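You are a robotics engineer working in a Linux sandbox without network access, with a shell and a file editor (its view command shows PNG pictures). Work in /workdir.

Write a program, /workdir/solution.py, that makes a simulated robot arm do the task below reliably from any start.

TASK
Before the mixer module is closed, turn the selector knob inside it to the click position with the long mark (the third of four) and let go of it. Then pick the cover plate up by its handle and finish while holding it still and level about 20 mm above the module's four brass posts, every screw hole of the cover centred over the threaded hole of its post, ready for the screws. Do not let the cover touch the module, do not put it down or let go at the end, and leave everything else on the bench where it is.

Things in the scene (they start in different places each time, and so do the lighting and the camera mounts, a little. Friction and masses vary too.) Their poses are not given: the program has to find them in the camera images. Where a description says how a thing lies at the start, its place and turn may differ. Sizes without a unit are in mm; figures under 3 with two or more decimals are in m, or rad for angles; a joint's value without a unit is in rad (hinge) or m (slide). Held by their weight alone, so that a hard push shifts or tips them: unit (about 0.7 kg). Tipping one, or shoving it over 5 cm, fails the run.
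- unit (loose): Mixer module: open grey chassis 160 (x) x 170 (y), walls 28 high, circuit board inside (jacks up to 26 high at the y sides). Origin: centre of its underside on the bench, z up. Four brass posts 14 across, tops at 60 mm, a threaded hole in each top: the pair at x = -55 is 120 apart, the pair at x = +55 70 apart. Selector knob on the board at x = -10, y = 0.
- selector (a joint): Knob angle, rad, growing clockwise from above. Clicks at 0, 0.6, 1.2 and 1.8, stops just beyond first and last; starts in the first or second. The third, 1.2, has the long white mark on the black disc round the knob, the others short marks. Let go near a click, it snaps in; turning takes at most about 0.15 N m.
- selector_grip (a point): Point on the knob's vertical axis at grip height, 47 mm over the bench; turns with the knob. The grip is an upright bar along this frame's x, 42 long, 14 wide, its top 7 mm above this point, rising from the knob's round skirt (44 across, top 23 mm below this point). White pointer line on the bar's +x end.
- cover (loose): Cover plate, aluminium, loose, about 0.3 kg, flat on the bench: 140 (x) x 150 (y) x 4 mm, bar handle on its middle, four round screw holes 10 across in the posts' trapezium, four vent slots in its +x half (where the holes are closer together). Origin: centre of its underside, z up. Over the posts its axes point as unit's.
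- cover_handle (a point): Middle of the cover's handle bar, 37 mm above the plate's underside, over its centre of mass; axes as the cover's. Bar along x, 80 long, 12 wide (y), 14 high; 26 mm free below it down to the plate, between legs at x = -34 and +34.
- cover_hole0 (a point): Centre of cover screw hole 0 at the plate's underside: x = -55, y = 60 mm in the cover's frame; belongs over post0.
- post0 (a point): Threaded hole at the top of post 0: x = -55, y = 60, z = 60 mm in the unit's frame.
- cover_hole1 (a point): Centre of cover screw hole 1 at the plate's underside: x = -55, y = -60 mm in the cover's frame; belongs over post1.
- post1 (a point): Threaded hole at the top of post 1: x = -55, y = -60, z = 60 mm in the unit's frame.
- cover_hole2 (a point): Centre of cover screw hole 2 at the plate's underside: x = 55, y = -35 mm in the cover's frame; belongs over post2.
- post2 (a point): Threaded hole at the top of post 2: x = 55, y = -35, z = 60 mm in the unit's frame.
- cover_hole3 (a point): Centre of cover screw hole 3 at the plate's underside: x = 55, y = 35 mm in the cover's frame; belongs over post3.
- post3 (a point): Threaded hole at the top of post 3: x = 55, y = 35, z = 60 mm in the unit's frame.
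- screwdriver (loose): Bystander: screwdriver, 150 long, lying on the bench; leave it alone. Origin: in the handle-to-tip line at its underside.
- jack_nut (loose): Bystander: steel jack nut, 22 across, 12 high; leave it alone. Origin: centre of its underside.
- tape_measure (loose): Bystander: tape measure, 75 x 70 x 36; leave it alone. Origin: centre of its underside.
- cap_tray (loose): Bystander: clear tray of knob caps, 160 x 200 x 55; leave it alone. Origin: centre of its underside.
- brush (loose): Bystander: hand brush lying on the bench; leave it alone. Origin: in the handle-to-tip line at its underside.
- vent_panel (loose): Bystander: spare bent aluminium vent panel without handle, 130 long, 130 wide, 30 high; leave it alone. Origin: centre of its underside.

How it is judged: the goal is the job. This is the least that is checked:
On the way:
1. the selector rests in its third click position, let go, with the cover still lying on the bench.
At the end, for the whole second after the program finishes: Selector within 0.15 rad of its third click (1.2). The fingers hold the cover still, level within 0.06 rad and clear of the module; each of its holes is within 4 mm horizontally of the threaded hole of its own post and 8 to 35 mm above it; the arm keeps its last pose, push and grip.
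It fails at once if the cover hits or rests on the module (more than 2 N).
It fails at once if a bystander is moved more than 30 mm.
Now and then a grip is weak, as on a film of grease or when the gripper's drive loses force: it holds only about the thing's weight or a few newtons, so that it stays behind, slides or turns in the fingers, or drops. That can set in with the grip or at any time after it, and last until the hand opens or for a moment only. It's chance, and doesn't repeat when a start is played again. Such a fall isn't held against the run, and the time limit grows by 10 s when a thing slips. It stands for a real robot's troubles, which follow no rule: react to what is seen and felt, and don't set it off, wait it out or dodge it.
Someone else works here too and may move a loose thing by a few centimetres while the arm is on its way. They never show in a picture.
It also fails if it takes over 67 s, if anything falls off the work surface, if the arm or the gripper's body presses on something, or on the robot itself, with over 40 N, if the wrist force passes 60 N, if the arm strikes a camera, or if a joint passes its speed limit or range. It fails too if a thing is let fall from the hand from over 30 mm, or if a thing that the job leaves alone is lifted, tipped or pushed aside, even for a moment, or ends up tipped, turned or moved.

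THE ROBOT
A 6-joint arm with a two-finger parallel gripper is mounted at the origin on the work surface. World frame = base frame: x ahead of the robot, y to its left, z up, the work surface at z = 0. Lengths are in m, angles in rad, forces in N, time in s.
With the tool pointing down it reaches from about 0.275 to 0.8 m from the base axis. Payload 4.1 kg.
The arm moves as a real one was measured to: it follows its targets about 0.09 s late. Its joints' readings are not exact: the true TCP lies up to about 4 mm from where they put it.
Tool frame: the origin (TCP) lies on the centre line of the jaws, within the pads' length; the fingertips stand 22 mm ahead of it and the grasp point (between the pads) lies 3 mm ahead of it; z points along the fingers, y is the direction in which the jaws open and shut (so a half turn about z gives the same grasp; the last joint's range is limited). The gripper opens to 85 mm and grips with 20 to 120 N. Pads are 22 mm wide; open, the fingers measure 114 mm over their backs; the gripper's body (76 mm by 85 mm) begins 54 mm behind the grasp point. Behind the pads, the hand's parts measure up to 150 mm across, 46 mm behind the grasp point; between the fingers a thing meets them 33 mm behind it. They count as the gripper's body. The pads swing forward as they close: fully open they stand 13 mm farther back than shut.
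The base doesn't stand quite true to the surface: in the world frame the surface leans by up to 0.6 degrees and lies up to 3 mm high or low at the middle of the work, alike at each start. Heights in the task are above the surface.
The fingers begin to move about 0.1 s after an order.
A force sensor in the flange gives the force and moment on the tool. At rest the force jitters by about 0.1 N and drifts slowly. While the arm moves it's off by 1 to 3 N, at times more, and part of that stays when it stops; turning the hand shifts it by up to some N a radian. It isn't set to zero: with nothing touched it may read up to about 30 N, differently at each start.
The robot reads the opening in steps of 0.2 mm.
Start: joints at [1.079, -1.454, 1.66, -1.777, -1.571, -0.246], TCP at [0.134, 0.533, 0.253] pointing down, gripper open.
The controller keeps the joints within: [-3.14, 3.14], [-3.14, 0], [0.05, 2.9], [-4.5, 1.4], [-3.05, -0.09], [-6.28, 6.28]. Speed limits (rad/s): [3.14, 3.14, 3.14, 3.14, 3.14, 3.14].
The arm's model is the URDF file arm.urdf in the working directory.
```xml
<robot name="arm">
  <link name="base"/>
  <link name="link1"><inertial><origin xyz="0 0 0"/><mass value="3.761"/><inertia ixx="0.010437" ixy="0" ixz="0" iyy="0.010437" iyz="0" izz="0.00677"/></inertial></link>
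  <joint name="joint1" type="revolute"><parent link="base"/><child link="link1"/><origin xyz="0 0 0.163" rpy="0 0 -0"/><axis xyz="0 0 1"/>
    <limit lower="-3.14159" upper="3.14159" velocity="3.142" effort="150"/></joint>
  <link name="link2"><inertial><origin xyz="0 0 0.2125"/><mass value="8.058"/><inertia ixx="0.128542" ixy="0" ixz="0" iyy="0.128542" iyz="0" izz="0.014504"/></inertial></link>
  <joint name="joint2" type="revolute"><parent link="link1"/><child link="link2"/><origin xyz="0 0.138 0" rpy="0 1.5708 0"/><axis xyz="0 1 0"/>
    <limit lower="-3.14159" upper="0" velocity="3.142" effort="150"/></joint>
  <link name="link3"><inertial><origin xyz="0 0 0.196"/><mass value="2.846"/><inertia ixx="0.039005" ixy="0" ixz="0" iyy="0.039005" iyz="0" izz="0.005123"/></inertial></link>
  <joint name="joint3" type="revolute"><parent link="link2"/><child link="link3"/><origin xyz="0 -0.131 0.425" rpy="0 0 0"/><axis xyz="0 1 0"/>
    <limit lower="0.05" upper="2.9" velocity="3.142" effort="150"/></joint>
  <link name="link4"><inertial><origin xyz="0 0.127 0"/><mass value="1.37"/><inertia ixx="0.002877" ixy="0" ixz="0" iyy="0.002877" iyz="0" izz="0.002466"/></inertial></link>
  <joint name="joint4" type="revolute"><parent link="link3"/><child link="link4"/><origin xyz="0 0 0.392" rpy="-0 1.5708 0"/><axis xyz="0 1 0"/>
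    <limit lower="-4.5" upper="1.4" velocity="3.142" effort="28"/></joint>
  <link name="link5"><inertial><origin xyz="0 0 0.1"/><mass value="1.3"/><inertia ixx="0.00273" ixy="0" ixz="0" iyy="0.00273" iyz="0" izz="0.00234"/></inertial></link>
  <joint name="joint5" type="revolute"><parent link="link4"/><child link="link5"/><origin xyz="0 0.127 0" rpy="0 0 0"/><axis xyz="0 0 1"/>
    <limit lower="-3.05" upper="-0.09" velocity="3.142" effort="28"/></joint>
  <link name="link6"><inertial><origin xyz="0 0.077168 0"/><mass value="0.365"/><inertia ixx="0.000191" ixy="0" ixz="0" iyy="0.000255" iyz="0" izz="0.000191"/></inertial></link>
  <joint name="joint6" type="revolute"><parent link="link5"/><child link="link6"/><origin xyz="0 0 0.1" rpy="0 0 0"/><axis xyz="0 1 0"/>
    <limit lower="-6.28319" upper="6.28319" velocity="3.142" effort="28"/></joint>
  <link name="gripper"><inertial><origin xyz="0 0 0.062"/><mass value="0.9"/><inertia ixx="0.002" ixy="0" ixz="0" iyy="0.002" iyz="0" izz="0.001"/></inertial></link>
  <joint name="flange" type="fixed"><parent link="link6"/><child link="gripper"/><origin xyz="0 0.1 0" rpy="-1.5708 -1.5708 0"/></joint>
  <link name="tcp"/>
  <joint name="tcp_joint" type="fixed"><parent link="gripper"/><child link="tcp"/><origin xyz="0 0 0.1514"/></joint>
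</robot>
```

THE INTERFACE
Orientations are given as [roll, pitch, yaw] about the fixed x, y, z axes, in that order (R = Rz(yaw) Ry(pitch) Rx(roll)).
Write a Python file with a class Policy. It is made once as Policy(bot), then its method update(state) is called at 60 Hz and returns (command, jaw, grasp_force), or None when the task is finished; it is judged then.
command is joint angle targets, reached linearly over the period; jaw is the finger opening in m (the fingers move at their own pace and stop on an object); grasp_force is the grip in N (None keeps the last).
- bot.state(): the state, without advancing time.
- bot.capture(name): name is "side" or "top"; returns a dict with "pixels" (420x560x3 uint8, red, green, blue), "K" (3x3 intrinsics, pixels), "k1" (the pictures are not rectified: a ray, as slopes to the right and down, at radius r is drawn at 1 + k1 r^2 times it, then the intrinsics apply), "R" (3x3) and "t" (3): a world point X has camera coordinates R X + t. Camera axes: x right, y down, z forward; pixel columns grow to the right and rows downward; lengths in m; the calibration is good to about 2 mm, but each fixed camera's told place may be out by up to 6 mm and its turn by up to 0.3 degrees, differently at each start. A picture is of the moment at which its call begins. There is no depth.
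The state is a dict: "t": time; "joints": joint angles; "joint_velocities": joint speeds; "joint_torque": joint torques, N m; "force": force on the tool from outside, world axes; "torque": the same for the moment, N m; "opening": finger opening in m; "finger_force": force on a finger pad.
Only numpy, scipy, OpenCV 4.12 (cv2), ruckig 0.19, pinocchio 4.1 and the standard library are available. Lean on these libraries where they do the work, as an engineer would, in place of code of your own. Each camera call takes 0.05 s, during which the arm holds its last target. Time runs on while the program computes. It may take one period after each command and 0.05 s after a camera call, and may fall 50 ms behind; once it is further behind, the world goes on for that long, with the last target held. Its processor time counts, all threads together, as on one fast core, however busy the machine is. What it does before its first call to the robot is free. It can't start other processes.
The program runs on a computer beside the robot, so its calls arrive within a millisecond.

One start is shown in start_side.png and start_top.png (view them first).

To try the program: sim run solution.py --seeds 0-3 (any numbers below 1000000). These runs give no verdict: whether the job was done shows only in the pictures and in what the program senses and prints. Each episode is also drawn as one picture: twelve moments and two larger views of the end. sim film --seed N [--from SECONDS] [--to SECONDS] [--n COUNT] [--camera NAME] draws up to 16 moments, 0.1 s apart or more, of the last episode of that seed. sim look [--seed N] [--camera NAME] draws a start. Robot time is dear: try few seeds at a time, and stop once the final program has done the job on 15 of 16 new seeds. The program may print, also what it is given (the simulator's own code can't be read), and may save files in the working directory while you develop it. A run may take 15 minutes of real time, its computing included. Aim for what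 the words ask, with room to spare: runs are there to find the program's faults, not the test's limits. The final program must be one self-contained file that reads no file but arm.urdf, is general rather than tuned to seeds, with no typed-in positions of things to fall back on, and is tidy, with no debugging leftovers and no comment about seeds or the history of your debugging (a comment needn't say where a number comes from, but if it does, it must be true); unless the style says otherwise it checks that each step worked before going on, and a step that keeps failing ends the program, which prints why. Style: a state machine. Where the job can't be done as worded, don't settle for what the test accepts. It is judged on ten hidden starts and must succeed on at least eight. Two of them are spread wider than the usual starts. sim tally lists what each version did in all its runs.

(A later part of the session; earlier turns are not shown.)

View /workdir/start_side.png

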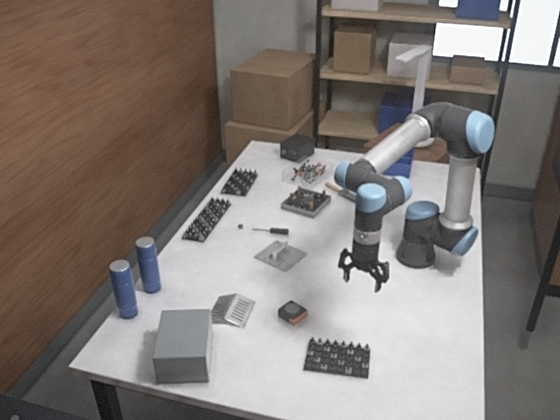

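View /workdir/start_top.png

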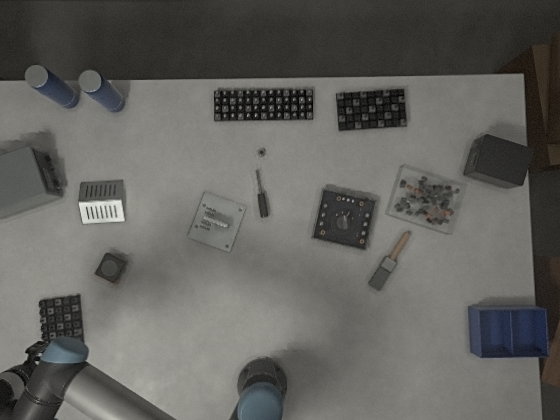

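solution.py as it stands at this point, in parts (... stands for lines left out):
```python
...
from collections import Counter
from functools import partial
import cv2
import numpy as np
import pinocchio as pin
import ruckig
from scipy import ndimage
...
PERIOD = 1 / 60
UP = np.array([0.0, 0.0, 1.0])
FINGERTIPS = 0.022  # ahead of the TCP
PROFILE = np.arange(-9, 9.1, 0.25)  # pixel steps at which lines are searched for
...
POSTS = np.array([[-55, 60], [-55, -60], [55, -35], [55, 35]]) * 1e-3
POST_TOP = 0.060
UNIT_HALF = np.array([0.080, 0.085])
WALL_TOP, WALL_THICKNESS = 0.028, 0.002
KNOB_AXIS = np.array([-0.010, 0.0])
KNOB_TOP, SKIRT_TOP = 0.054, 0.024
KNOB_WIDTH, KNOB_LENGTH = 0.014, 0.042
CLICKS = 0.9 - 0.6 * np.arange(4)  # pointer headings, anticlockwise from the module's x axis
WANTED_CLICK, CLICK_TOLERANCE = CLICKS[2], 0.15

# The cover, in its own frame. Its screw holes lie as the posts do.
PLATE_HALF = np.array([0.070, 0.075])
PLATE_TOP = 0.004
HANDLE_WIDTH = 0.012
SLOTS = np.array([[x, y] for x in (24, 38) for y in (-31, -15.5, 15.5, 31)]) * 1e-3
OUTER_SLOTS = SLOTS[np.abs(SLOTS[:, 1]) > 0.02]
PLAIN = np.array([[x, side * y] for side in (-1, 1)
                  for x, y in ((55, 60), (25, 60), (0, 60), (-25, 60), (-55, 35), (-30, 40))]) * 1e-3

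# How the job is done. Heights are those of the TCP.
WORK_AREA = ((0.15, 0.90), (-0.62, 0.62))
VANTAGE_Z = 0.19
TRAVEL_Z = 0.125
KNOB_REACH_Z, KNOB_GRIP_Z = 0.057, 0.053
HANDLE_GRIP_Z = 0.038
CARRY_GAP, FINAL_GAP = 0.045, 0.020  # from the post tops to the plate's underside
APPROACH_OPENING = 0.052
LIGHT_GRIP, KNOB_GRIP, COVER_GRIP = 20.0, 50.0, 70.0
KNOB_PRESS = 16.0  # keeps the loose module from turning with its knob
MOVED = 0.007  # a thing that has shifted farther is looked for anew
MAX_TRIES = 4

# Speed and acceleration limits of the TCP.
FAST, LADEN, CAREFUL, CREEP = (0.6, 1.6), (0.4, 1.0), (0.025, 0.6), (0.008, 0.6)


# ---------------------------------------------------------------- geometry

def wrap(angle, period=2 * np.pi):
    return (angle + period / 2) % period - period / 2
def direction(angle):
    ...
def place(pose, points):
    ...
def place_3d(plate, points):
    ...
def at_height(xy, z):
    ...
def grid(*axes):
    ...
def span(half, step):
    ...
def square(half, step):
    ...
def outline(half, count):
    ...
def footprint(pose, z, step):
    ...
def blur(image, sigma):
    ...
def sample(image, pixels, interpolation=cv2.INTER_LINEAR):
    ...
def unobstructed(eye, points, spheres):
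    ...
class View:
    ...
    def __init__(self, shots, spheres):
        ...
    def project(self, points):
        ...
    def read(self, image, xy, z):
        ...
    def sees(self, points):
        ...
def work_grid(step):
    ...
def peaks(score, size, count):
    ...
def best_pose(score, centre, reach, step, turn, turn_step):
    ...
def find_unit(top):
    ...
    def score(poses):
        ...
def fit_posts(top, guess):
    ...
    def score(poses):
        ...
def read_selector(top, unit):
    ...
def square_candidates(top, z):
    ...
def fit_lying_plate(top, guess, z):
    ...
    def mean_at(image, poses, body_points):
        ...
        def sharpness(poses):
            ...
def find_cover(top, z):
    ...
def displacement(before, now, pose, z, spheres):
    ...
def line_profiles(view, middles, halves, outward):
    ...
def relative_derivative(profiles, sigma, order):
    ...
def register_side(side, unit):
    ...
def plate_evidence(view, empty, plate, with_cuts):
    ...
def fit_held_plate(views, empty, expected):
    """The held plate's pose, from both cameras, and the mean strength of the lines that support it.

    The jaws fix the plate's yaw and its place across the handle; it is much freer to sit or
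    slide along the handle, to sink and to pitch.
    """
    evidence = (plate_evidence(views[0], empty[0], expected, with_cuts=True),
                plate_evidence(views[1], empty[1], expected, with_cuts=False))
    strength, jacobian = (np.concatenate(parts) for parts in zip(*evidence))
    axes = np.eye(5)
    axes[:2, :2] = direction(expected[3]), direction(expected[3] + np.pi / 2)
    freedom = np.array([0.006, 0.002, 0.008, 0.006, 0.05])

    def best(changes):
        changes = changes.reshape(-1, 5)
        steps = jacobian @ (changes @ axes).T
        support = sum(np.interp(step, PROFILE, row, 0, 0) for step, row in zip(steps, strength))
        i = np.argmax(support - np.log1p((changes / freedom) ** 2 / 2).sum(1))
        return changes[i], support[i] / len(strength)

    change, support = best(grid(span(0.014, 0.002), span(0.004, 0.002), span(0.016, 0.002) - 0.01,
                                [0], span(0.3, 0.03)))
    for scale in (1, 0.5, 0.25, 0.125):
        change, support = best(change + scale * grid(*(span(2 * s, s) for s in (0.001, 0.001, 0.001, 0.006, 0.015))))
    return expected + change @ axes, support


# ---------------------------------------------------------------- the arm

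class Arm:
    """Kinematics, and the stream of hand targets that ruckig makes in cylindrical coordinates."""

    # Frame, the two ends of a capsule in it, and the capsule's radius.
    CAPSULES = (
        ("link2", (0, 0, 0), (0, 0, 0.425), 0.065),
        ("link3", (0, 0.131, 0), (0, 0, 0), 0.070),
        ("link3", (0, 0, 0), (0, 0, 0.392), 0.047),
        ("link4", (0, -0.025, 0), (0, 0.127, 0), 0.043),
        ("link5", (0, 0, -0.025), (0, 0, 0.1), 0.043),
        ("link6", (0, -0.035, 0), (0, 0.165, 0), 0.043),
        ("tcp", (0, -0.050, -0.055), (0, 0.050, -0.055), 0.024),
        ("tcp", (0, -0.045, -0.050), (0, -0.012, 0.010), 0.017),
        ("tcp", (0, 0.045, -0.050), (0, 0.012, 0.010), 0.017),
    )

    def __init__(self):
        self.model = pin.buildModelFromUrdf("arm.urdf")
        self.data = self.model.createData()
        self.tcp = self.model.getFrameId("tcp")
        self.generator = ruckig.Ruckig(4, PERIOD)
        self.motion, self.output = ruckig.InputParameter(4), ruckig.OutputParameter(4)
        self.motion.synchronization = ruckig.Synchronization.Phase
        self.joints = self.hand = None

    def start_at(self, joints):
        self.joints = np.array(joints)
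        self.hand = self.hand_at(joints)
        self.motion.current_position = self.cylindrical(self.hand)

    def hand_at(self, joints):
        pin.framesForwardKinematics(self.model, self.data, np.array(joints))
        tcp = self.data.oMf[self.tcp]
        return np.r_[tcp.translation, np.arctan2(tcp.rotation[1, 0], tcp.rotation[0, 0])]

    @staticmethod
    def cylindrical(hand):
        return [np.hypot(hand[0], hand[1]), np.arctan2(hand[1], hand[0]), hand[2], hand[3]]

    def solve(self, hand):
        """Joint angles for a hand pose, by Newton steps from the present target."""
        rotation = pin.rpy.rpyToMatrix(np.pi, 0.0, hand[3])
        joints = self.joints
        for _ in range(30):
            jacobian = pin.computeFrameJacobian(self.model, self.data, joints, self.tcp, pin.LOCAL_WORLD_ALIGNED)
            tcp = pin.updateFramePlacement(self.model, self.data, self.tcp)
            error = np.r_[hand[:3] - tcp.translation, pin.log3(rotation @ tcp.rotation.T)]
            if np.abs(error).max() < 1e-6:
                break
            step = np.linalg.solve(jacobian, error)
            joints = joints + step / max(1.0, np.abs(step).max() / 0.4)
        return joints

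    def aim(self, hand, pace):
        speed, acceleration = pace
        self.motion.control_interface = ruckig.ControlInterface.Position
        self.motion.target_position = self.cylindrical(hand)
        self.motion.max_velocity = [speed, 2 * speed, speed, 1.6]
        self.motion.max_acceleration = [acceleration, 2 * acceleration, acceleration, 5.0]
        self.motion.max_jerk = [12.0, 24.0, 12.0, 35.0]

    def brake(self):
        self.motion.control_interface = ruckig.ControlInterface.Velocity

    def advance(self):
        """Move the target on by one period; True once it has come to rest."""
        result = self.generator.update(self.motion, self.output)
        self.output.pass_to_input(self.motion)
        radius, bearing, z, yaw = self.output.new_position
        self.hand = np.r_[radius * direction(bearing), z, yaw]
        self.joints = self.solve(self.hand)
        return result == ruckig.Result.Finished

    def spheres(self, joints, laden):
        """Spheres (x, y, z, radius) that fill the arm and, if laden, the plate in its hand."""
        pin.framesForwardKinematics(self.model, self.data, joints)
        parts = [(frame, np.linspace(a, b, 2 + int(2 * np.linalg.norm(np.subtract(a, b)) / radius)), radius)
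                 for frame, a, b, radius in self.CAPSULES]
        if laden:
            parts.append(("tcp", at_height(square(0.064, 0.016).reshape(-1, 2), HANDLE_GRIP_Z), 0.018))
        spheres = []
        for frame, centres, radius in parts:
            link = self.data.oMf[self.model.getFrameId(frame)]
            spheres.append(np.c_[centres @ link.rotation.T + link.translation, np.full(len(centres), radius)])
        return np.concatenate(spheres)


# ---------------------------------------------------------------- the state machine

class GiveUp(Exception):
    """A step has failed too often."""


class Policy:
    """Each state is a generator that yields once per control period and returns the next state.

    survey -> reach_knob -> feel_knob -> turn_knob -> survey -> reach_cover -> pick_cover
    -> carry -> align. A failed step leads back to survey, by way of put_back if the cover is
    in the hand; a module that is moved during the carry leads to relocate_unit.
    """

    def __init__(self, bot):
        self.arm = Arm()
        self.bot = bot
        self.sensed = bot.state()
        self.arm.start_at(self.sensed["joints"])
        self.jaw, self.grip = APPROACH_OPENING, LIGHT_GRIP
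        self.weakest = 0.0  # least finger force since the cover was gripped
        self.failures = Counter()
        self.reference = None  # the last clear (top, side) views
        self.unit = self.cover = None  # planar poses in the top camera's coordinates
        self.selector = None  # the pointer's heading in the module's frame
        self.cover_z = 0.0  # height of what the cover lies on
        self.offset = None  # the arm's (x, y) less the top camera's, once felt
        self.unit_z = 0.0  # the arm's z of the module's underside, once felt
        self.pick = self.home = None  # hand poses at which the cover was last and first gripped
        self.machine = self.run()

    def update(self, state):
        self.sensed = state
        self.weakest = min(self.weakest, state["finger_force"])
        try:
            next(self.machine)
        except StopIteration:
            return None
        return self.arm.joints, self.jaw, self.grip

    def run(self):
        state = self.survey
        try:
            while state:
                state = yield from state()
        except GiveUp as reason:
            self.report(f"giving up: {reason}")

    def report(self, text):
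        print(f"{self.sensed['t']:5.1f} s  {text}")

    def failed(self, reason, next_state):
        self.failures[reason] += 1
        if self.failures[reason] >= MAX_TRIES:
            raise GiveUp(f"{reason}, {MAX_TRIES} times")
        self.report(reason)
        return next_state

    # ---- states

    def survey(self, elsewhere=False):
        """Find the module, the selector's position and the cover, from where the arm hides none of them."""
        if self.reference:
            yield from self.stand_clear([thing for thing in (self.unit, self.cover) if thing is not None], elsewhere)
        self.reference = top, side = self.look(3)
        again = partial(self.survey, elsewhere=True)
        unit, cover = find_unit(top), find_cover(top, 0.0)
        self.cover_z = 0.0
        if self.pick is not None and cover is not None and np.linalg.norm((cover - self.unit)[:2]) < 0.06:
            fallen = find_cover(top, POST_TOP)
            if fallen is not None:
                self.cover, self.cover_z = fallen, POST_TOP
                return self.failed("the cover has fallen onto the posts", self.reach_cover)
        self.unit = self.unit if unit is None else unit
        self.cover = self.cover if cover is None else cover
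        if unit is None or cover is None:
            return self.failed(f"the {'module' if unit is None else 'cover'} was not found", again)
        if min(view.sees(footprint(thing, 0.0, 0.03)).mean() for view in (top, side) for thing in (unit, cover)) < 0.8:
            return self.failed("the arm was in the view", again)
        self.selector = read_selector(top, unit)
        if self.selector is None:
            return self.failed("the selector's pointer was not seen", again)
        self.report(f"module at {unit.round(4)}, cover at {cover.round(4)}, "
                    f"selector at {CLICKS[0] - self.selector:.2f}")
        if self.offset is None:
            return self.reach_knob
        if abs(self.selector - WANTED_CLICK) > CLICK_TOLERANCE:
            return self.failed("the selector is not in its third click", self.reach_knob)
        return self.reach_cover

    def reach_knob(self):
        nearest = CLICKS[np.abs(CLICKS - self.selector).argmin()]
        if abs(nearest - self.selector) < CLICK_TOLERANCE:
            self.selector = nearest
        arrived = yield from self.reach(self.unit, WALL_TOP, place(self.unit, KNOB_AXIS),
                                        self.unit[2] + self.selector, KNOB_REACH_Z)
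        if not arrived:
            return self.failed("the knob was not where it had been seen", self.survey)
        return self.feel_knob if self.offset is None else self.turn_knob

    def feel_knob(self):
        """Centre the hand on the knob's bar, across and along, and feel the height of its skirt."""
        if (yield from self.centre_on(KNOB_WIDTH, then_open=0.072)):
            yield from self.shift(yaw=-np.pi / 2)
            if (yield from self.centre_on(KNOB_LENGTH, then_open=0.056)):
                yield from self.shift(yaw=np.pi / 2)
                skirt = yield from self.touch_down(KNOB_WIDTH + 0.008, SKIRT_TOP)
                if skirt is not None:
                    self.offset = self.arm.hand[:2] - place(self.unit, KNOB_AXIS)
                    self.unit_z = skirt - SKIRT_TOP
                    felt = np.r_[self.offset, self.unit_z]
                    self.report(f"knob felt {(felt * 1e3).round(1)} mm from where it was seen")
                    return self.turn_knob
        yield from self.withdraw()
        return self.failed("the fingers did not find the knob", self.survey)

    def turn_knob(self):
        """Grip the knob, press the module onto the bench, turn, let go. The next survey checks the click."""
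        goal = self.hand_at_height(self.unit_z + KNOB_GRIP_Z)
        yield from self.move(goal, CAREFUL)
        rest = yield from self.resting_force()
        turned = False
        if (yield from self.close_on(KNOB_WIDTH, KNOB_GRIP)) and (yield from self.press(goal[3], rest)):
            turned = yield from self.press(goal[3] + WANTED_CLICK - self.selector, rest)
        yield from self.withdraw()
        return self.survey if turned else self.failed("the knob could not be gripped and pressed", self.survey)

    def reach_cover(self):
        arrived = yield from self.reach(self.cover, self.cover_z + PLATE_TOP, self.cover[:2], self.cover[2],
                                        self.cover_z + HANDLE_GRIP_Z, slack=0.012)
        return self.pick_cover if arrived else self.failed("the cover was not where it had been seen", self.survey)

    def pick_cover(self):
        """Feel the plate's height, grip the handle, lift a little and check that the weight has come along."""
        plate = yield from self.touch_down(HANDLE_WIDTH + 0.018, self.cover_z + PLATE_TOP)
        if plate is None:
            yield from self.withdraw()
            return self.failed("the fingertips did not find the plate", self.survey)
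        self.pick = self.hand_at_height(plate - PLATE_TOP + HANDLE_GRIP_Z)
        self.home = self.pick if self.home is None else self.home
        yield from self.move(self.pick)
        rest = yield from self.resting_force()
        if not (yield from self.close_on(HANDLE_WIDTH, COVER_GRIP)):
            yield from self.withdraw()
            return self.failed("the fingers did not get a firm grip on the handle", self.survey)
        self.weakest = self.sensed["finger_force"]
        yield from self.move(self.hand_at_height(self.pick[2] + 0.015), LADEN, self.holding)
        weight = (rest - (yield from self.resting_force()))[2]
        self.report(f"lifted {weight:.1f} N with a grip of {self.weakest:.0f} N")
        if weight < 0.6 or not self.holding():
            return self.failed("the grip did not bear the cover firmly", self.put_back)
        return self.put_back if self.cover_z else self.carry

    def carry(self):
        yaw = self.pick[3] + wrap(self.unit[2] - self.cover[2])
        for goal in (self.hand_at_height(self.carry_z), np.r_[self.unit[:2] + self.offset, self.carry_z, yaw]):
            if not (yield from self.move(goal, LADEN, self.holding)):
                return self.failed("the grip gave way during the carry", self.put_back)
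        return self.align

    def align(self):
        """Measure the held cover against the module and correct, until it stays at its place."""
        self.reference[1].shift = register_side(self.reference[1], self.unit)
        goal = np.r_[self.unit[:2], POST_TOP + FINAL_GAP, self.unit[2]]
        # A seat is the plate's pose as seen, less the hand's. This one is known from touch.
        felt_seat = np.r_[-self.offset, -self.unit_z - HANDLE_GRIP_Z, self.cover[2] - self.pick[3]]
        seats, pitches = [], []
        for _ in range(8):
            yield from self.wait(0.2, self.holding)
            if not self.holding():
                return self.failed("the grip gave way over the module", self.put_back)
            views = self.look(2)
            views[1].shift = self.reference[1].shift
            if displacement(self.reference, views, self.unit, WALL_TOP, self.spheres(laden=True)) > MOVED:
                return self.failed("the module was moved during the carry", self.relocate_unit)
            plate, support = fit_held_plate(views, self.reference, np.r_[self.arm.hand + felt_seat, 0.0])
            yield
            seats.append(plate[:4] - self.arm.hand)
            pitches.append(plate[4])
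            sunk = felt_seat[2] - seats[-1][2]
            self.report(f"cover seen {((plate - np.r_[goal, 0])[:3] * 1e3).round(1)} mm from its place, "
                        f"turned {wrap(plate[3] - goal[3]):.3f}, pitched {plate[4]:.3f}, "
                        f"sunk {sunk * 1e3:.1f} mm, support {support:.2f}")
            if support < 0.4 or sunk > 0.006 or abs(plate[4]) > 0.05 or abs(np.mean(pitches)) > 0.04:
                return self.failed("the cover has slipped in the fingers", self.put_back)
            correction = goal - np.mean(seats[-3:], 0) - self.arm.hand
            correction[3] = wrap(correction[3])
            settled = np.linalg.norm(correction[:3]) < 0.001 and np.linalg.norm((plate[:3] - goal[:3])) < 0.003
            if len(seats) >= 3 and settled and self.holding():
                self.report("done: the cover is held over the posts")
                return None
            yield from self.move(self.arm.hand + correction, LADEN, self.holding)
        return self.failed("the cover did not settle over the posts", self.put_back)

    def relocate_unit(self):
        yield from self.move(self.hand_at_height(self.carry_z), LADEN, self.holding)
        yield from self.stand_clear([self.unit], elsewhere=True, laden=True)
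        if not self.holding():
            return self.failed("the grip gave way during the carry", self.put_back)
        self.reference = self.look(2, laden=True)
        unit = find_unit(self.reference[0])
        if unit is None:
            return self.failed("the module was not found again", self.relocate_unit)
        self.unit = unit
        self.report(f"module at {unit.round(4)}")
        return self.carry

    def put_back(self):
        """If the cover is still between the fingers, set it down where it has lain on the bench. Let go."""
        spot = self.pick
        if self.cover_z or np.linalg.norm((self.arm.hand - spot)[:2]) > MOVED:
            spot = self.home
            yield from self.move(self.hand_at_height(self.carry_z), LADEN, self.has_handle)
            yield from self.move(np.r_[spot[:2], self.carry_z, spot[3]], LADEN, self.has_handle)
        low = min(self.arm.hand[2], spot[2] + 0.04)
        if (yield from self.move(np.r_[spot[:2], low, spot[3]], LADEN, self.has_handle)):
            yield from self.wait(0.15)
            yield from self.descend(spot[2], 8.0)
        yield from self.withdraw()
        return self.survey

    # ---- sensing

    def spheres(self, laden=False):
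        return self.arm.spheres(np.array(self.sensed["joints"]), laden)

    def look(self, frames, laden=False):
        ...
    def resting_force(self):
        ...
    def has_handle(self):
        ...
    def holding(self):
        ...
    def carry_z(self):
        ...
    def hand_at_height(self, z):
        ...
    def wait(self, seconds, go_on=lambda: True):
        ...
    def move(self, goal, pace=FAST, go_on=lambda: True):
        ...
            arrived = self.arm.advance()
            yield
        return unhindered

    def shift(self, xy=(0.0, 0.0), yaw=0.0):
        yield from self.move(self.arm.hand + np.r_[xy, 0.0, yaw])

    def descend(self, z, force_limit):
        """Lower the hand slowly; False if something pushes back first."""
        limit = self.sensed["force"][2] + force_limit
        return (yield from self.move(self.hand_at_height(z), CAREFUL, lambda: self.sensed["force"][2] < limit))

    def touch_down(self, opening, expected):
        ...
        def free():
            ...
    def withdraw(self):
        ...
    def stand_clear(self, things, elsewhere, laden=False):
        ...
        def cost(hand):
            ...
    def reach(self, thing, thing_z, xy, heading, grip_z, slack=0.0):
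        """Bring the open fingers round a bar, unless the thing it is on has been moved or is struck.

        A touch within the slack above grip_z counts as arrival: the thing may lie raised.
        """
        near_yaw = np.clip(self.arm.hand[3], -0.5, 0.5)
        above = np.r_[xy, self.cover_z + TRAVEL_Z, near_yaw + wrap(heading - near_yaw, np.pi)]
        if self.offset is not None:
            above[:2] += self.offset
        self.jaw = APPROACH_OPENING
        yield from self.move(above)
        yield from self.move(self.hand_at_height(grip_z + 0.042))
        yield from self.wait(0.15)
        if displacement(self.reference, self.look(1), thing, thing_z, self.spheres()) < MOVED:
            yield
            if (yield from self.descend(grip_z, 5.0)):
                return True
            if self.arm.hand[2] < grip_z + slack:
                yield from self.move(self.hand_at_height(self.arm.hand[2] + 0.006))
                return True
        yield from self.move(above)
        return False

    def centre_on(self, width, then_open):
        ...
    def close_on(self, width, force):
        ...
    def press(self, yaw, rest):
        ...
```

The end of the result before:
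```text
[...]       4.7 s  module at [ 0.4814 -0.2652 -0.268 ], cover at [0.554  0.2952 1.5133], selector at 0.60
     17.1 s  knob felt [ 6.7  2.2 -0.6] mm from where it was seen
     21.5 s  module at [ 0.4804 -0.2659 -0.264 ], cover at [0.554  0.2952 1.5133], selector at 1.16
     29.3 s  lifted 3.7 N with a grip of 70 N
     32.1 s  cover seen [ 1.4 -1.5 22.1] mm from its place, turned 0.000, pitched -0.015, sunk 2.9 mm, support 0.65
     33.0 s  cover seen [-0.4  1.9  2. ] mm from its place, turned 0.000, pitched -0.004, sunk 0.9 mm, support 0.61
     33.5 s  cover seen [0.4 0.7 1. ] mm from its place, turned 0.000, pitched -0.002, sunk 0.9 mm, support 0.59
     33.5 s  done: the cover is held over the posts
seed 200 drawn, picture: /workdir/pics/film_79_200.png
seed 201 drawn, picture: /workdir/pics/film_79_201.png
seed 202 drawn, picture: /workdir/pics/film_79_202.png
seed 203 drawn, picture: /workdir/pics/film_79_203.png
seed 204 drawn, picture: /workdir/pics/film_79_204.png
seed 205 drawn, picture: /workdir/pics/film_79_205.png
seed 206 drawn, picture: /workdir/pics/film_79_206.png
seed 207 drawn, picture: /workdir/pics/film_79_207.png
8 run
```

```bash
cd /workdir; sim film --seed 202 --from 27.4 --to 33.4 --n 16; sim film --seed 202 --from 41.4 --to 46 --n 16; ls -t pics | head -3
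```

```text
picture: /workdir/pics/part_0_202.png
picture: /workdir/pics/part_1_202.png
part_1_202.png
part_0_202.png
film_79_207.png
```

View /workdir/pics/part_0_202.png

View /workdir/pics/part_1_202.png

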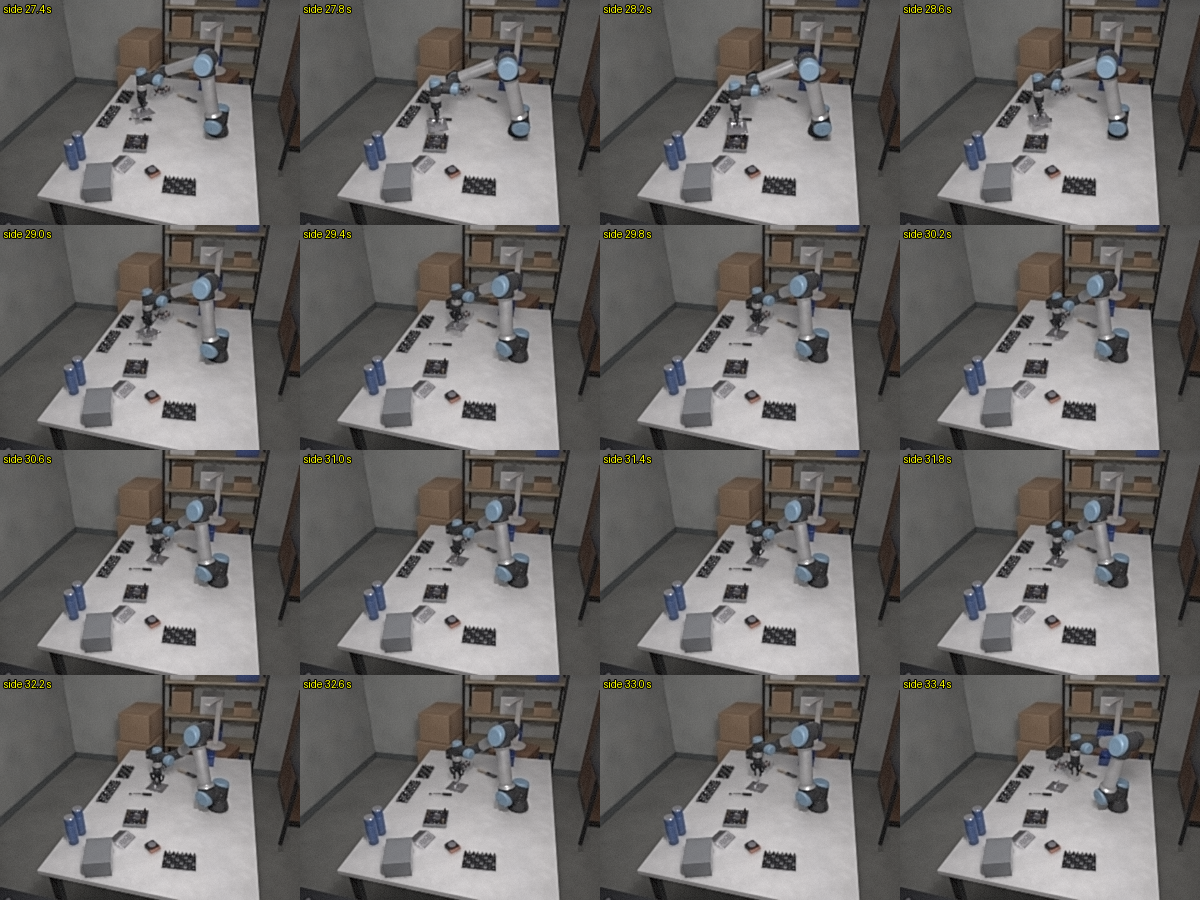

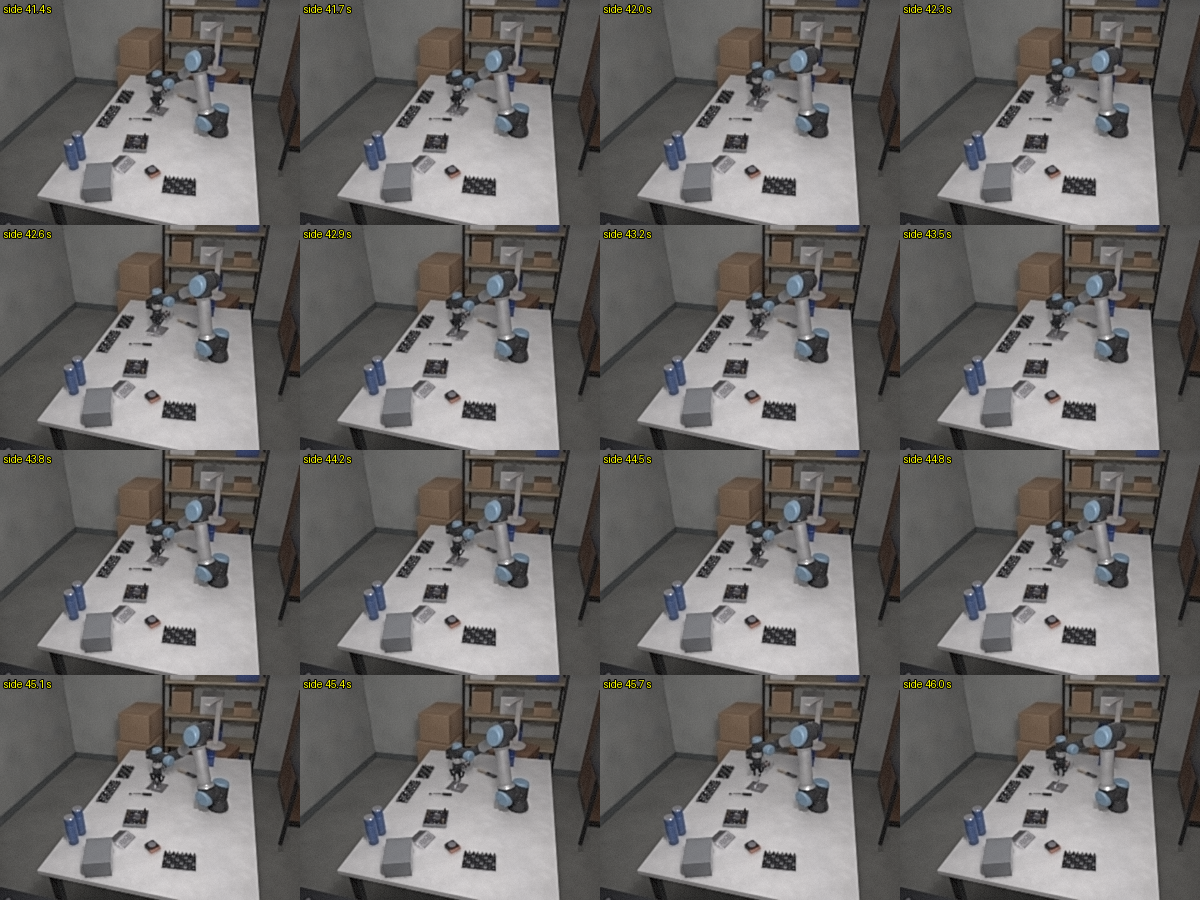

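```bash
cd /workdir; python3 - <<'E'
s=open('solution.py').read()
def rep(a,b):
    global s
    assert s.count(a)==1,a
    s=s.replace(a,b)
a=s.index("    def pick_cover");b=s.index("        self.weakest = self.sensed")
s=s[:a]+'''    def feel_cover(self):
        """Feel the plate's height, which sets the height of the grip."""
        plate = yield from self.touch_down(HANDLE_CLEARANCE, self.cover_z + PLATE_TOP)
        if plate is None:
            yield from self.withdraw()
            return self.failed("the fingertips did not find the plate", self.survey)
        self.pick = self.hand_at_height(plate - PLATE_TOP + HANDLE_GRIP_Z)
        self.home = self.pick if self.home is None else self.home
        yield from self.move(self.pick)
        return self.lift_cover

    def lift_cover(self):
        """Grip the handle, lift a little and check that the weight has come along."""
        rest = yield from self.resting_force()
        if not (yield from self.close_on(HANDLE_WIDTH, COVER_GRIP)):
            return self.failed("the fingers did not get a firm grip on the handle", self.put_back)
'''+s[b:]
rep("return self.pick_cover if","return self.feel_cover if")
rep("""    survey -> reach_knob -> feel_knob -> turn_knob -> survey -> reach_cover -> pick_cover
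    -> carry -> align. A failed step leads back to survey, by way of put_back if the cover is
    in the hand; a module that is moved during the carry leads to relocate_unit.
""","""    survey -> reach_knob -> feel_knob -> turn_knob -> survey -> reach_cover -> feel_cover
    -> lift_cover -> carry -> align. With the hand empty, a failed step leads back to survey.
    A failing grip leads to put_back, a module moved during the carry to relocate_unit.
""")
a=s.index("    def put_back");b=s.index("    # ---- sensing")
s=s[:a]+'''    def put_back(self, regrip=True):
        """Set the cover down where it has lain on the bench and let go; grip again or look for it anew."""
        spot = self.pick
        if self.cover_z or np.linalg.norm((self.arm.hand - spot)[:2]) > MOVED:
            spot = self.home
            yield from self.move(self.hand_at_height(self.carry_z), LADEN, self.has_handle)
            yield from self.move(np.r_[spot[:2], self.carry_z, spot[3]], LADEN, self.has_handle)
        low = min(self.arm.hand[2], spot[2] + 0.035)
        if (yield from self.move(np.r_[spot[:2], low, spot[3]], LADEN, self.has_handle)):
            yield from self.wait(0.15)
            yield from self.descend(spot[2], SET_DOWN, 6.0)
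            if regrip and spot is self.pick and self.has_handle():
                self.jaw = HANDLE_CLEARANCE
                yield from self.wait(0.4)
                if (yield from self.descend(spot[2], CAREFUL, 5.0)):
                    return self.lift_cover
        yield from self.withdraw()
        return self.survey

'''+s[b:]
rep('slipped in the fingers", self.put_back)','slipped in the fingers", start_over)')
rep('settle over the posts", self.put_back)','settle over the posts", start_over)')
rep("        seats, pitches = [], []\n","        seats, pitches = [], []\n        start_over = partial(self.put_back, regrip=False)\n")
rep("def descend(self, z, force_limit)","def descend(self, z, pace, force_limit)")
rep("self.move(self.hand_at_height(z), CAREFUL, lambda","self.move(self.hand_at_height(z), pace, lambda")
rep("self.descend(grip_z, 5.0)","self.descend(grip_z, CAREFUL, 5.0)")
rep("FAST, LADEN, CAREFUL, CREEP = (0.6, 1.6), (0.4, 1.0), (0.025, 0.6), (0.008, 0.6)","FAST, LADEN = (0.55, 1.5), (0.4, 1.0)\nCAREFUL, SET_DOWN, CREEP = (0.022, 0.6), (0.013, 0.6), (0.008, 0.6)")
rep("APPROACH_OPENING = 0.052","APPROACH_OPENING, HANDLE_CLEARANCE = 0.052, 0.030  # finger openings")
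rep("speed, 1.6]","speed, 1.4]")
rep("# How the job is done. Heights are those of the TCP.","# How the job is done. Names ending in _Z are heights of the TCP.")
rep("PLAIN = np.array([[x, side * y] for side in (-1, 1)\n","PLAIN = np.array([[x, side * y] for side in (-1, 1)  # spots without a hole or slot\n")
rep("VANTAGE_Z = 0.19","VANTAGE_Z = 0.19")
rep("WORK_AREA = ((0.15, 0.90), (-0.62, 0.62))","WORK_AREA = ((0.15, 0.90), (-0.62, 0.62))  # the x and y ranges that are searched")
open('solution.py','w').write(s)
E
python3 - <<'E'
exec(open('solution.py').read())
rng=np.random.default_rng(1);worst=np.zeros(6);lo=np.full(6,9.);hi=-lo
a=Arm();a.start_at([1.079,-1.454,1.66,-1.777,-1.571,-0.246])
for i in range(300):
    g=np.r_[rng.uniform(.35,.68),rng.uniform(-.42,.42),.125,rng.uniform(-2,2)] if i%3 else np.r_[.31*direction(rng.uniform(-1.2,1.2)),.19,a.hand[3]]
    a.aim(g,FAST);done=False
    while not done:
        q=a.joints;done=a.advance();worst=np.maximum(worst,abs(a.joints-q)*60);lo=np.minimum(lo,q);hi=np.maximum(hi,q)
print((worst/3.14).round(2),lo.round(2),hi.round(2))
E
sim run solution.py --seeds 300-307
```

```text
[0.48 0.51 0.56 0.33 0.   0.87] [-1.6  -2.06  1.05 -2.14 -1.57 -3.14] [ 1.08 -0.81  2.36 -1.78 -1.57  2.37]
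seed 300: ran (37.58 s, 1.16 s of it while the program computed)
  peaks (forces smoothed over 0.04 s; joint_speed as a share of its limit): {'wrist_N': 19.07, 'joint_speed': 0.44}; upsets: ['unit was moved 15 mm at 2.3 s']
  printed:
      0.0 s  module at [ 0.5528 -0.2731 -0.372 ], cover at [0.6165 0.1021 2.4482], selector at 0.00
      3.9 s  the knob was not where it had been seen
      5.0 s  module at [ 0.5392 -0.2794 -0.375 ], cover at [0.6197 0.0996 2.4456], selector at -0.02
     18.1 s  knob felt [ 3.3  2.5 -0.8] mm from where it was seen
     23.3 s  module at [ 0.5389 -0.28   -0.376 ], cover at [0.6197 0.0996 2.4456], selector at 1.20
     31.1 s  lifted 2.9 N with a grip of 70 N
     34.8 s  cover seen [ 1.1 -0.9 29.9] mm from its place, turned 0.000, pitched 0.000, sunk -4.9 mm, support 0.69
     35.6 s  cover seen [ 1.9 -0.2 -6. ] mm from its place, turned 0.000, pitched -0.004, sunk 1.1 mm, support 0.75
     36.3 s  cover seen [ 1.1  0.4 -2.4] mm from its place, turned 0.000, pitched -0.019, sunk 0.5 mm, support 0.71
     36.3 s  done: the cover is held over the posts
seed 301: ran (35.63 s, 0.95 s of it while the program computed)
  peaks (forces smoothed over 0.04 s; joint_speed as a share of its limit): {'wrist_N': 19.01, 'joint_speed': 0.44}; upsets: ['unit was moved 23 mm at 1.9 s']
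  printed:
      0.0 s  module at [ 0.6258 -0.1557  0.346 ], cover at [0.421  0.2511 0.8348], selector at 0.04
      3.5 s  the knob was not where it had been seen
      4.6 s  module at [ 0.6451 -0.1438  0.346 ], cover at [0.421  0.2511 0.8308], selector at 0.02
     17.3 s  knob felt [ 0.8 11.5  0.2] mm from where it was seen
     22.6 s  module at [ 0.6421 -0.145   0.342 ], cover at [0.421  0.2511 0.8348], selector at 1.26
     30.4 s  lifted 2.7 N with a grip of 70 N
     32.9 s  cover seen [ 2.2  0.8 27.4] mm from its place, turned 0.001, pitched -0.002, sunk -2.4 mm, support 0.66
     33.8 s  cover seen [-1.2  0.4  0.7] mm from its place, turned -0.002, pitched -0.036, sunk -3.1 mm, support 0.65
     34.3 s  cover seen [-0.4  0.1  1.3] mm from its place, turned -0.001, pitched -0.021, sunk -4.0 mm, support 0.64
     34.3 s  done: the cover is held over the posts
seed 302: ran (36.5 s, 0.67 s of it while the program computed)
  peaks (forces smoothed over 0.04 s; joint_speed as a share of its limit): {'wrist_N': 17.2, 'joint_speed': 0.59}; upsets: ['unit was moved 35 mm at 2.0 s']
  printed:
      0.0 s  module at [ 0.5279 -0.2684  0.05  ], cover at [ 0.5403  0.298  -2.8972], selector at 0.60
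      3.7 s  the knob was not where it had been seen
      4.7 s  module at [ 0.4954 -0.2563  0.048 ], cover at [ 0.5403  0.298  -2.9052], selector at 0.62
     17.5 s  knob felt [-4.4  4.7 -0.6] mm from where it was seen
     22.1 s  module at [ 0.4978 -0.2568  0.049 ], cover at [ 0.5403  0.298  -2.9052], selector at 1.22
     30.2 s  lifted 3.4 N with a grip of 70 N
     33.9 s  cover seen [-1.1 -1.1 22. ] mm from its place, turned 0.000, pitched 0.000, sunk 3.0 mm, support 0.71
     34.7 s  cover seen [-0.3  0.7  0.9] mm from its place, turned 0.000, pitched -0.015, sunk 2.1 mm, support 0.72
     35.2 s  cover seen [-0.1  0.5  0.9] mm from its place, turned 0.000, pitched -0.015, sunk 1.6 mm, support 0.71
     35.2 s  done: the cover is held over the posts
seed 303: ran (32.26 s, 0.72 s of it while the program computed)
  peaks (forces smoothed over 0.04 s; joint_speed as a share of its limit): {'wrist_N': 17.57, 'joint_speed': 0.84}
  printed:
      0.0 s  module at [ 0.4758 -0.172  -0.185 ], cover at [ 0.504   0.1539 -1.309 ], selector at 0.00
     14.3 s  knob felt [-2.2  2.7  0. ] mm from where it was seen
     19.3 s  module at [ 0.4765 -0.1725 -0.188 ], cover at [ 0.504   0.1539 -1.309 ], selector at 1.16
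     27.1 s  lifted 3.3 N with a grip of 70 N
     29.6 s  cover seen [-2.2 -0.3 23.4] mm from its place, turned 0.000, pitched 0.004, sunk 1.6 mm, support 0.70
     30.4 s  cover seen [0.  0.8 0.9] mm from its place, turned -0.001, pitched -0.019, sunk 0.7 mm, support 0.77
     31.0 s  cover seen [0.  0.4 1.1] mm from its place, turned -0.000, pitched -0.004, sunk 0.1 mm, support 0.77
     31.0 s  done: the cover is held over the posts
seed 304: ran (32.58 s, 0.77 s of it while the program computed)
  peaks (forces smoothed over 0.04 s; joint_speed as a share of its limit): {'wrist_N': 18.25, 'joint_speed': 0.63}
  printed:
      0.0 s  module at [0.4464 0.283  0.103 ], cover at [ 0.4778 -0.0913 -2.526 ], selector at 0.02
     13.2 s  knob felt [-1.8 -3.   4.2] mm from where it was seen
     18.3 s  module at [0.4487 0.2833 0.097 ], cover at [ 0.4787 -0.0908 -2.546 ], selector at 1.16
     26.4 s  lifted 2.9 N with a grip of 70 N
     29.9 s  cover seen [-5.3  0.7 26.1] mm from its place, turned 0.001, pitched 0.006, sunk -1.1 mm, support 0.67
     30.7 s  cover seen [ 0.2 -1.  -2.1] mm from its place, turned -0.001, pitched 0.002, sunk 1.0 mm, support 0.70
     31.3 s  cover seen [-0.2  0.1 -0.6] mm from its place, turned -0.000, pitched 0.004, sunk 0.5 mm, support 0.69
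     31.3 s  done: the cover is held over the posts
seed 305: ran (34.95 s, 0.98 s of it while the program computed)
  peaks (forces smoothed over 0.04 s; joint_speed as a share of its limit): {'wrist_N': 17.59, 'joint_speed': 0.88}; upsets: ['unit was moved 32 mm at 1.8 s']
  printed:
      0.0 s  module at [ 0.5248 -0.0982  0.038 ], cover at [ 0.5392  0.2094 -0.9577], selector at 0.64
      3.7 s  the knob was not where it had been seen
      4.8 s  module at [ 0.5123 -0.0688  0.038 ], cover at [ 0.5388  0.2092 -0.9657], selector at 0.64
     17.8 s  knob felt [-0.7 -4.   0.7] mm from where it was seen
     22.4 s  module at [ 0.5144 -0.069   0.041 ], cover at [ 0.5388  0.2092 -0.9657], selector at 1.18
     30.0 s  lifted 2.7 N with a grip of 70 N
     32.3 s  cover seen [ 1.8  1.  25. ] mm from its place, turned 0.001, pitched 0.009, sunk -0.0 mm, support 0.54
     33.1 s  cover seen [-0.6 -0.3  1. ] mm from its place, turned -0.001, pitched -0.024, sunk -1.0 mm, support 0.60
     33.6 s  cover seen [-0.7 -0.3  1.8] mm from its place, turned -0.000, pitched -0.019, sunk -2.3 mm, support 0.59
     33.6 s  done: the cover is held over the posts
seed 306: ran (35.94 s, 0.92 s of it while the program computed)
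  peaks (forces smoothed over 0.04 s; joint_speed as a share of its limit): {'wrist_N': 17.37, 'joint_speed': 0.44}; upsets: ['unit was moved 31 mm at 2.1 s']
  printed:
      0.0 s  module at [ 0.5323 -0.1901  0.289 ], cover at [0.5979 0.2354 1.1301], selector at 0.00
      3.9 s  the knob was not where it had been seen
      4.8 s  module at [ 0.5038 -0.2012  0.289 ], cover at [0.5979 0.2354 1.1301], selector at 0.00
     17.9 s  knob felt [-0.7 -0.9 -0.3] mm from where it was seen
     22.8 s  module at [ 0.5053 -0.2012  0.288 ], cover at [0.5979 0.2354 1.1301], selector at 1.26
     30.7 s  lifted 2.5 N with a grip of 70 N
     33.3 s  cover seen [ 0.8  0.1 23.8] mm from its place, turned -0.001, pitched 0.000, sunk 1.2 mm, support 0.63
     34.1 s  cover seen [ 0.3 -0.7 -0.9] mm from its place, turned 0.001, pitched -0.015, sunk 2.1 mm, support 0.61
     34.6 s  cover seen [ 0.1 -0.2 -0.6] mm from its place, turned 0.000, pitched -0.011, sunk 2.3 mm, support 0.61
     34.6 s  done: the cover is held over the posts
seed 307: ran (33.3 s, 0.43 s of it while the program computed)
  peaks (forces smoothed over 0.04 s; joint_speed as a share of its limit): {'wrist_N': 17.67, 'joint_speed': 0.5}
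  printed:
      0.0 s  module at [ 0.5608  0.2147 -0.004 ], cover at [ 0.496  -0.207  -3.1256], selector at 0.02
     12.9 s  knob felt [-4.2 -5.   3.4] mm from where it was seen
     18.1 s  module at [ 0.5627  0.2152 -0.005 ], cover at [ 0.496  -0.207  -3.1256], selector at 1.24
     26.8 s  lifted 2.6 N with a grip of 70 N
     30.6 s  cover seen [-5.2  0.3 25.4] mm from its place, turned 0.000, pitched -0.002, sunk -0.4 mm, support 0.71
     31.4 s  cover seen [-1.4 -0.4  1. ] mm from its place, turned -0.001, pitched 0.009, sunk -1.4 mm, support 0.75
     32.0 s  cover seen [-0.9 -0.2  0.6] mm from its place, turned -0.000, pitched 0.011, sunk -1.5 mm, support 0.74
     32.0 s  done: the cover is held over the posts
seed 300 drawn, picture: /workdir/pics/film_87_300.png
seed 301 drawn, picture: /workdir/pics/film_87_301.png
seed 302 drawn, picture: /workdir/pics/film_87_302.png
seed 303 drawn, picture: /workdir/pics/film_87_303.png
seed 304 drawn, picture: /workdir/pics/film_87_304.png
seed 305 drawn, picture: /workdir/pics/film_87_305.png
seed 306 drawn, picture: /workdir/pics/film_87_306.png
seed 307 drawn, picture: /workdir/pics/film_87_307.png
8 run
```

```bash
cd /workdir; python3 - <<'E'
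s=open('solution.py').read()
def rep(a,b):
    global s
    assert s.count(a)==1,a
    s=s.replace(a,b)
rep("""        return [np.hypot(hand[0], hand[1]), np.arctan2(hand[1], hand[0]), hand[2], hand[3]]
""",'''        """Radius, bearing, height, and the yaw less the bearing, which is about the last joint's turn."""
        bearing = np.arctan2(hand[1], hand[0])
        return [np.hypot(hand[0], hand[1]), bearing, hand[2], hand[3] - bearing]
''')
rep("radius, bearing, z, yaw = self","radius, bearing, z, turn = self")
rep("np.r_[radius * direction(bearing), z, yaw]","np.r_[radius * direction(bearing), z, bearing + turn]")
rep("speed, 1.4]","speed, 1.7]")
rep("""            if support < 0.4 or sunk > 0.006 or abs(plate[4]) > 0.05 or abs(np.mean(pitches)) > 0.04:
""","""            tilted = abs(plate[4]) > 0.06 or (len(pitches) >= 3 and abs(np.mean(pitches[-3:])) > 0.04)
            if support < 0.4 or sunk > 0.006 or tilted:
""")
rep("np.linalg.norm((plate[:3] - goal[:3]))","np.linalg.norm(plate[:3] - goal[:3])")
open('solution.py','w').write(s)
E
sim run solution.py --seeds 400-407 | grep -v "module at"
```

```text
seed 400: ran (31.89 s, 0.71 s of it while the program computed)
  peaks (forces smoothed over 0.04 s; joint_speed as a share of its limit): {'wrist_N': 18.21, 'joint_speed': 0.54}
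  printed:
     14.0 s  knob felt [-4.1  2.2  0. ] mm from where it was seen
     26.5 s  lifted 3.5 N with a grip of 70 N
     29.2 s  cover seen [-2.  -0.7 28.6] mm from its place, turned 0.001, pitched 0.000, sunk -3.6 mm, support 0.65
     30.0 s  cover seen [-0.2 -0.1 -1.6] mm from its place, turned -0.001, pitched 0.013, sunk -2.0 mm, support 0.70
     30.6 s  cover seen [ 0.  -0.   0.4] mm from its place, turned -0.000, pitched 0.004, sunk -3.2 mm, support 0.68
     30.6 s  done: the cover is held over the posts
seed 401: ran (36.25 s, 1.22 s of it while the program computed)
  peaks (forces smoothed over 0.04 s; joint_speed as a share of its limit): {'wrist_N': 18.01, 'joint_speed': 0.55}; upsets: ['unit was moved 19 mm at 1.5 s']
  printed:
      3.0 s  the knob was not where it had been seen
     17.1 s  knob felt [0.2 1.3 3.9] mm from where it was seen
     30.6 s  lifted 3.6 N with a grip of 71 N
     33.6 s  cover seen [-1.2  0.2 26.5] mm from its place, turned -0.001, pitched 0.000, sunk -1.5 mm, support 0.67
     34.4 s  cover seen [-0.5 -0.5 -0.3] mm from its place, turned -0.000, pitched 0.002, sunk -1.2 mm, support 0.70
     35.0 s  cover seen [-0.2 -0.3 -0.1] mm from its place, turned -0.000, pitched 0.002, sunk -1.3 mm, support 0.70
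     35.0 s  done: the cover is held over the posts
seed 402: ran (36.36 s, 1.18 s of it while the program computed)
  peaks (forces smoothed over 0.04 s; joint_speed as a share of its limit): {'wrist_N': 17.84, 'joint_speed': 0.57}; upsets: ['unit was moved 20 mm at 2.2 s']
  printed:
      3.8 s  the knob was not where it had been seen
     17.5 s  knob felt [ 8.2 -2.2 -0.5] mm from where it was seen
     31.0 s  lifted 3.2 N with a grip of 70 N
     33.7 s  cover seen [ 0.9 -0.5 25.4] mm from its place, turned 0.000, pitched -0.026, sunk -0.4 mm, support 0.67
     34.5 s  cover seen [ 1.7  0.4 -0.3] mm from its place, turned 0.000, pitched -0.004, sunk -0.1 mm, support 0.69
     35.1 s  cover seen [ 0.7  0.1 -1.5] mm from its place, turned 0.000, pitched 0.002, sunk 1.3 mm, support 0.69
     35.1 s  done: the cover is held over the posts
seed 403: ran (35.98 s, 1.2 s of it while the program computed)
  peaks (forces smoothed over 0.04 s; joint_speed as a share of its limit): {'wrist_N': 17.32, 'joint_speed': 0.54}; upsets: ['unit was moved 28 mm at 1.4 s']
  printed:
      3.0 s  the knob was not where it had been seen
     16.8 s  knob felt [-2.7  5.1  4.5] mm from where it was seen
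     30.4 s  lifted 2.5 N with a grip of 71 N
     33.3 s  cover seen [-6.5 -1.7 24.1] mm from its place, turned 0.000, pitched -0.013, sunk 0.9 mm, support 0.51
     34.1 s  cover seen [-0.4  0.3  0.9] mm from its place, turned -0.001, pitched 0.000, sunk 0.0 mm, support 0.55
     34.7 s  cover seen [ 0.1 -0.1 -0.6] mm from its place, turned -0.000, pitched -0.013, sunk 1.0 mm, support 0.54
     34.7 s  done: the cover is held over the posts
seed 404: ran (35.56 s, 0.64 s of it while the program computed)
  peaks (forces smoothed over 0.04 s; joint_speed as a share of its limit): {'wrist_N': 17.75, 'joint_speed': 0.54}; upsets: ['unit was moved 27 mm at 1.6 s']
  printed:
      3.1 s  the knob was not where it had been seen
     16.7 s  knob felt [ 2.8 -0.1  2.7] mm from where it was seen
     30.3 s  lifted 2.6 N with a grip of 70 N
     32.9 s  cover seen [ 2.5 -0.3 23.1] mm from its place, turned 0.000, pitched 0.009, sunk 1.9 mm, support 0.66
     33.7 s  cover seen [-1.3  0.8  0.3] mm from its place, turned 0.000, pitched 0.000, sunk 1.6 mm, support 0.73
     34.3 s  cover seen [-0.1 -0.3 -0.4] mm from its place, turned 0.000, pitched 0.002, sunk 2.1 mm, support 0.72
     34.3 s  done: the cover is held over the posts
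seed 405: ran (31.79 s, 0.68 s of it while the program computed)
  peaks (forces smoothed over 0.04 s; joint_speed as a share of its limit): {'wrist_N': 17.46, 'joint_speed': 0.57}
  printed:
     13.4 s  knob felt [ 2.8 11.4 -0.1] mm from where it was seen
     26.2 s  lifted 3.1 N with a grip of 70 N
     29.1 s  cover seen [-1.8 -0.7 22.1] mm from its place, turned 0.003, pitched 0.024, sunk 2.9 mm, support 0.65
     29.9 s  cover seen [-0.3  2.8  4. ] mm from its place, turned -0.004, pitched -0.002, sunk -1.1 mm, support 0.78
     30.5 s  cover seen [-0.2  1.5  0.9] mm from its place, turned -0.001, pitched 0.006, sunk 0.0 mm, support 0.74
     30.5 s  done: the cover is held over the posts
seed 406: ran (33.1 s, 0.8 s of it while the program computed)
  peaks (forces smoothed over 0.04 s; joint_speed as a share of its limit): {'wrist_N': 17.06, 'joint_speed': 0.54}
  printed:
     13.9 s  knob felt [3.1 4.5 0. ] mm from where it was seen
     26.6 s  lifted 2.6 N with a grip of 70 N
     30.4 s  cover seen [ 0.3 -0.1 23.7] mm from its place, turned 0.001, pitched 0.000, sunk 1.2 mm, support 0.74
     31.3 s  cover seen [-0.2  0.5  0.4] mm from its place, turned -0.001, pitched -0.002, sunk 0.9 mm, support 0.74
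     31.8 s  cover seen [-0.3  0.3  1.1] mm from its place, turned -0.000, pitched 0.000, sunk -0.0 mm, support 0.73
     31.8 s  done: the cover is held over the posts
seed 407: ran (31.53 s, 0.87 s of it while the program computed)
  peaks (forces smoothed over 0.04 s; joint_speed as a share of its limit): {'wrist_N': 17.92, 'joint_speed': 0.54}
  printed:
     12.4 s  knob felt [-7.3  3.6  4.2] mm from where it was seen
     25.8 s  lifted 3.0 N with a grip of 70 N
     28.9 s  cover seen [ 1.  -0.1 25.1] mm from its place, turned 0.001, pitched -0.007, sunk -0.1 mm, support 0.70
     29.7 s  cover seen [ 0.8  0.1 -0. ] mm from its place, turned -0.002, pitched 0.000, sunk -0.1 mm, support 0.80
     30.2 s  cover seen [ 0.9 -0.4 -0.6] mm from its place, turned -0.001, pitched 0.006, sunk 0.5 mm, support 0.81
     30.2 s  done: the cover is held over the posts
seed 400 drawn, picture: /workdir/pics/film_95_400.png
seed 401 drawn, picture: /workdir/pics/film_95_401.png
seed 402 drawn, picture: /workdir/pics/film_95_402.png
seed 403 drawn, picture: /workdir/pics/film_95_403.png
seed 404 drawn, picture: /workdir/pics/film_95_404.png
seed 405 drawn, picture: /workdir/pics/film_95_405.png
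seed 406 drawn, picture: /workdir/pics/film_95_406.png
seed 407 drawn, picture: /workdir/pics/film_95_407.png
8 run
```

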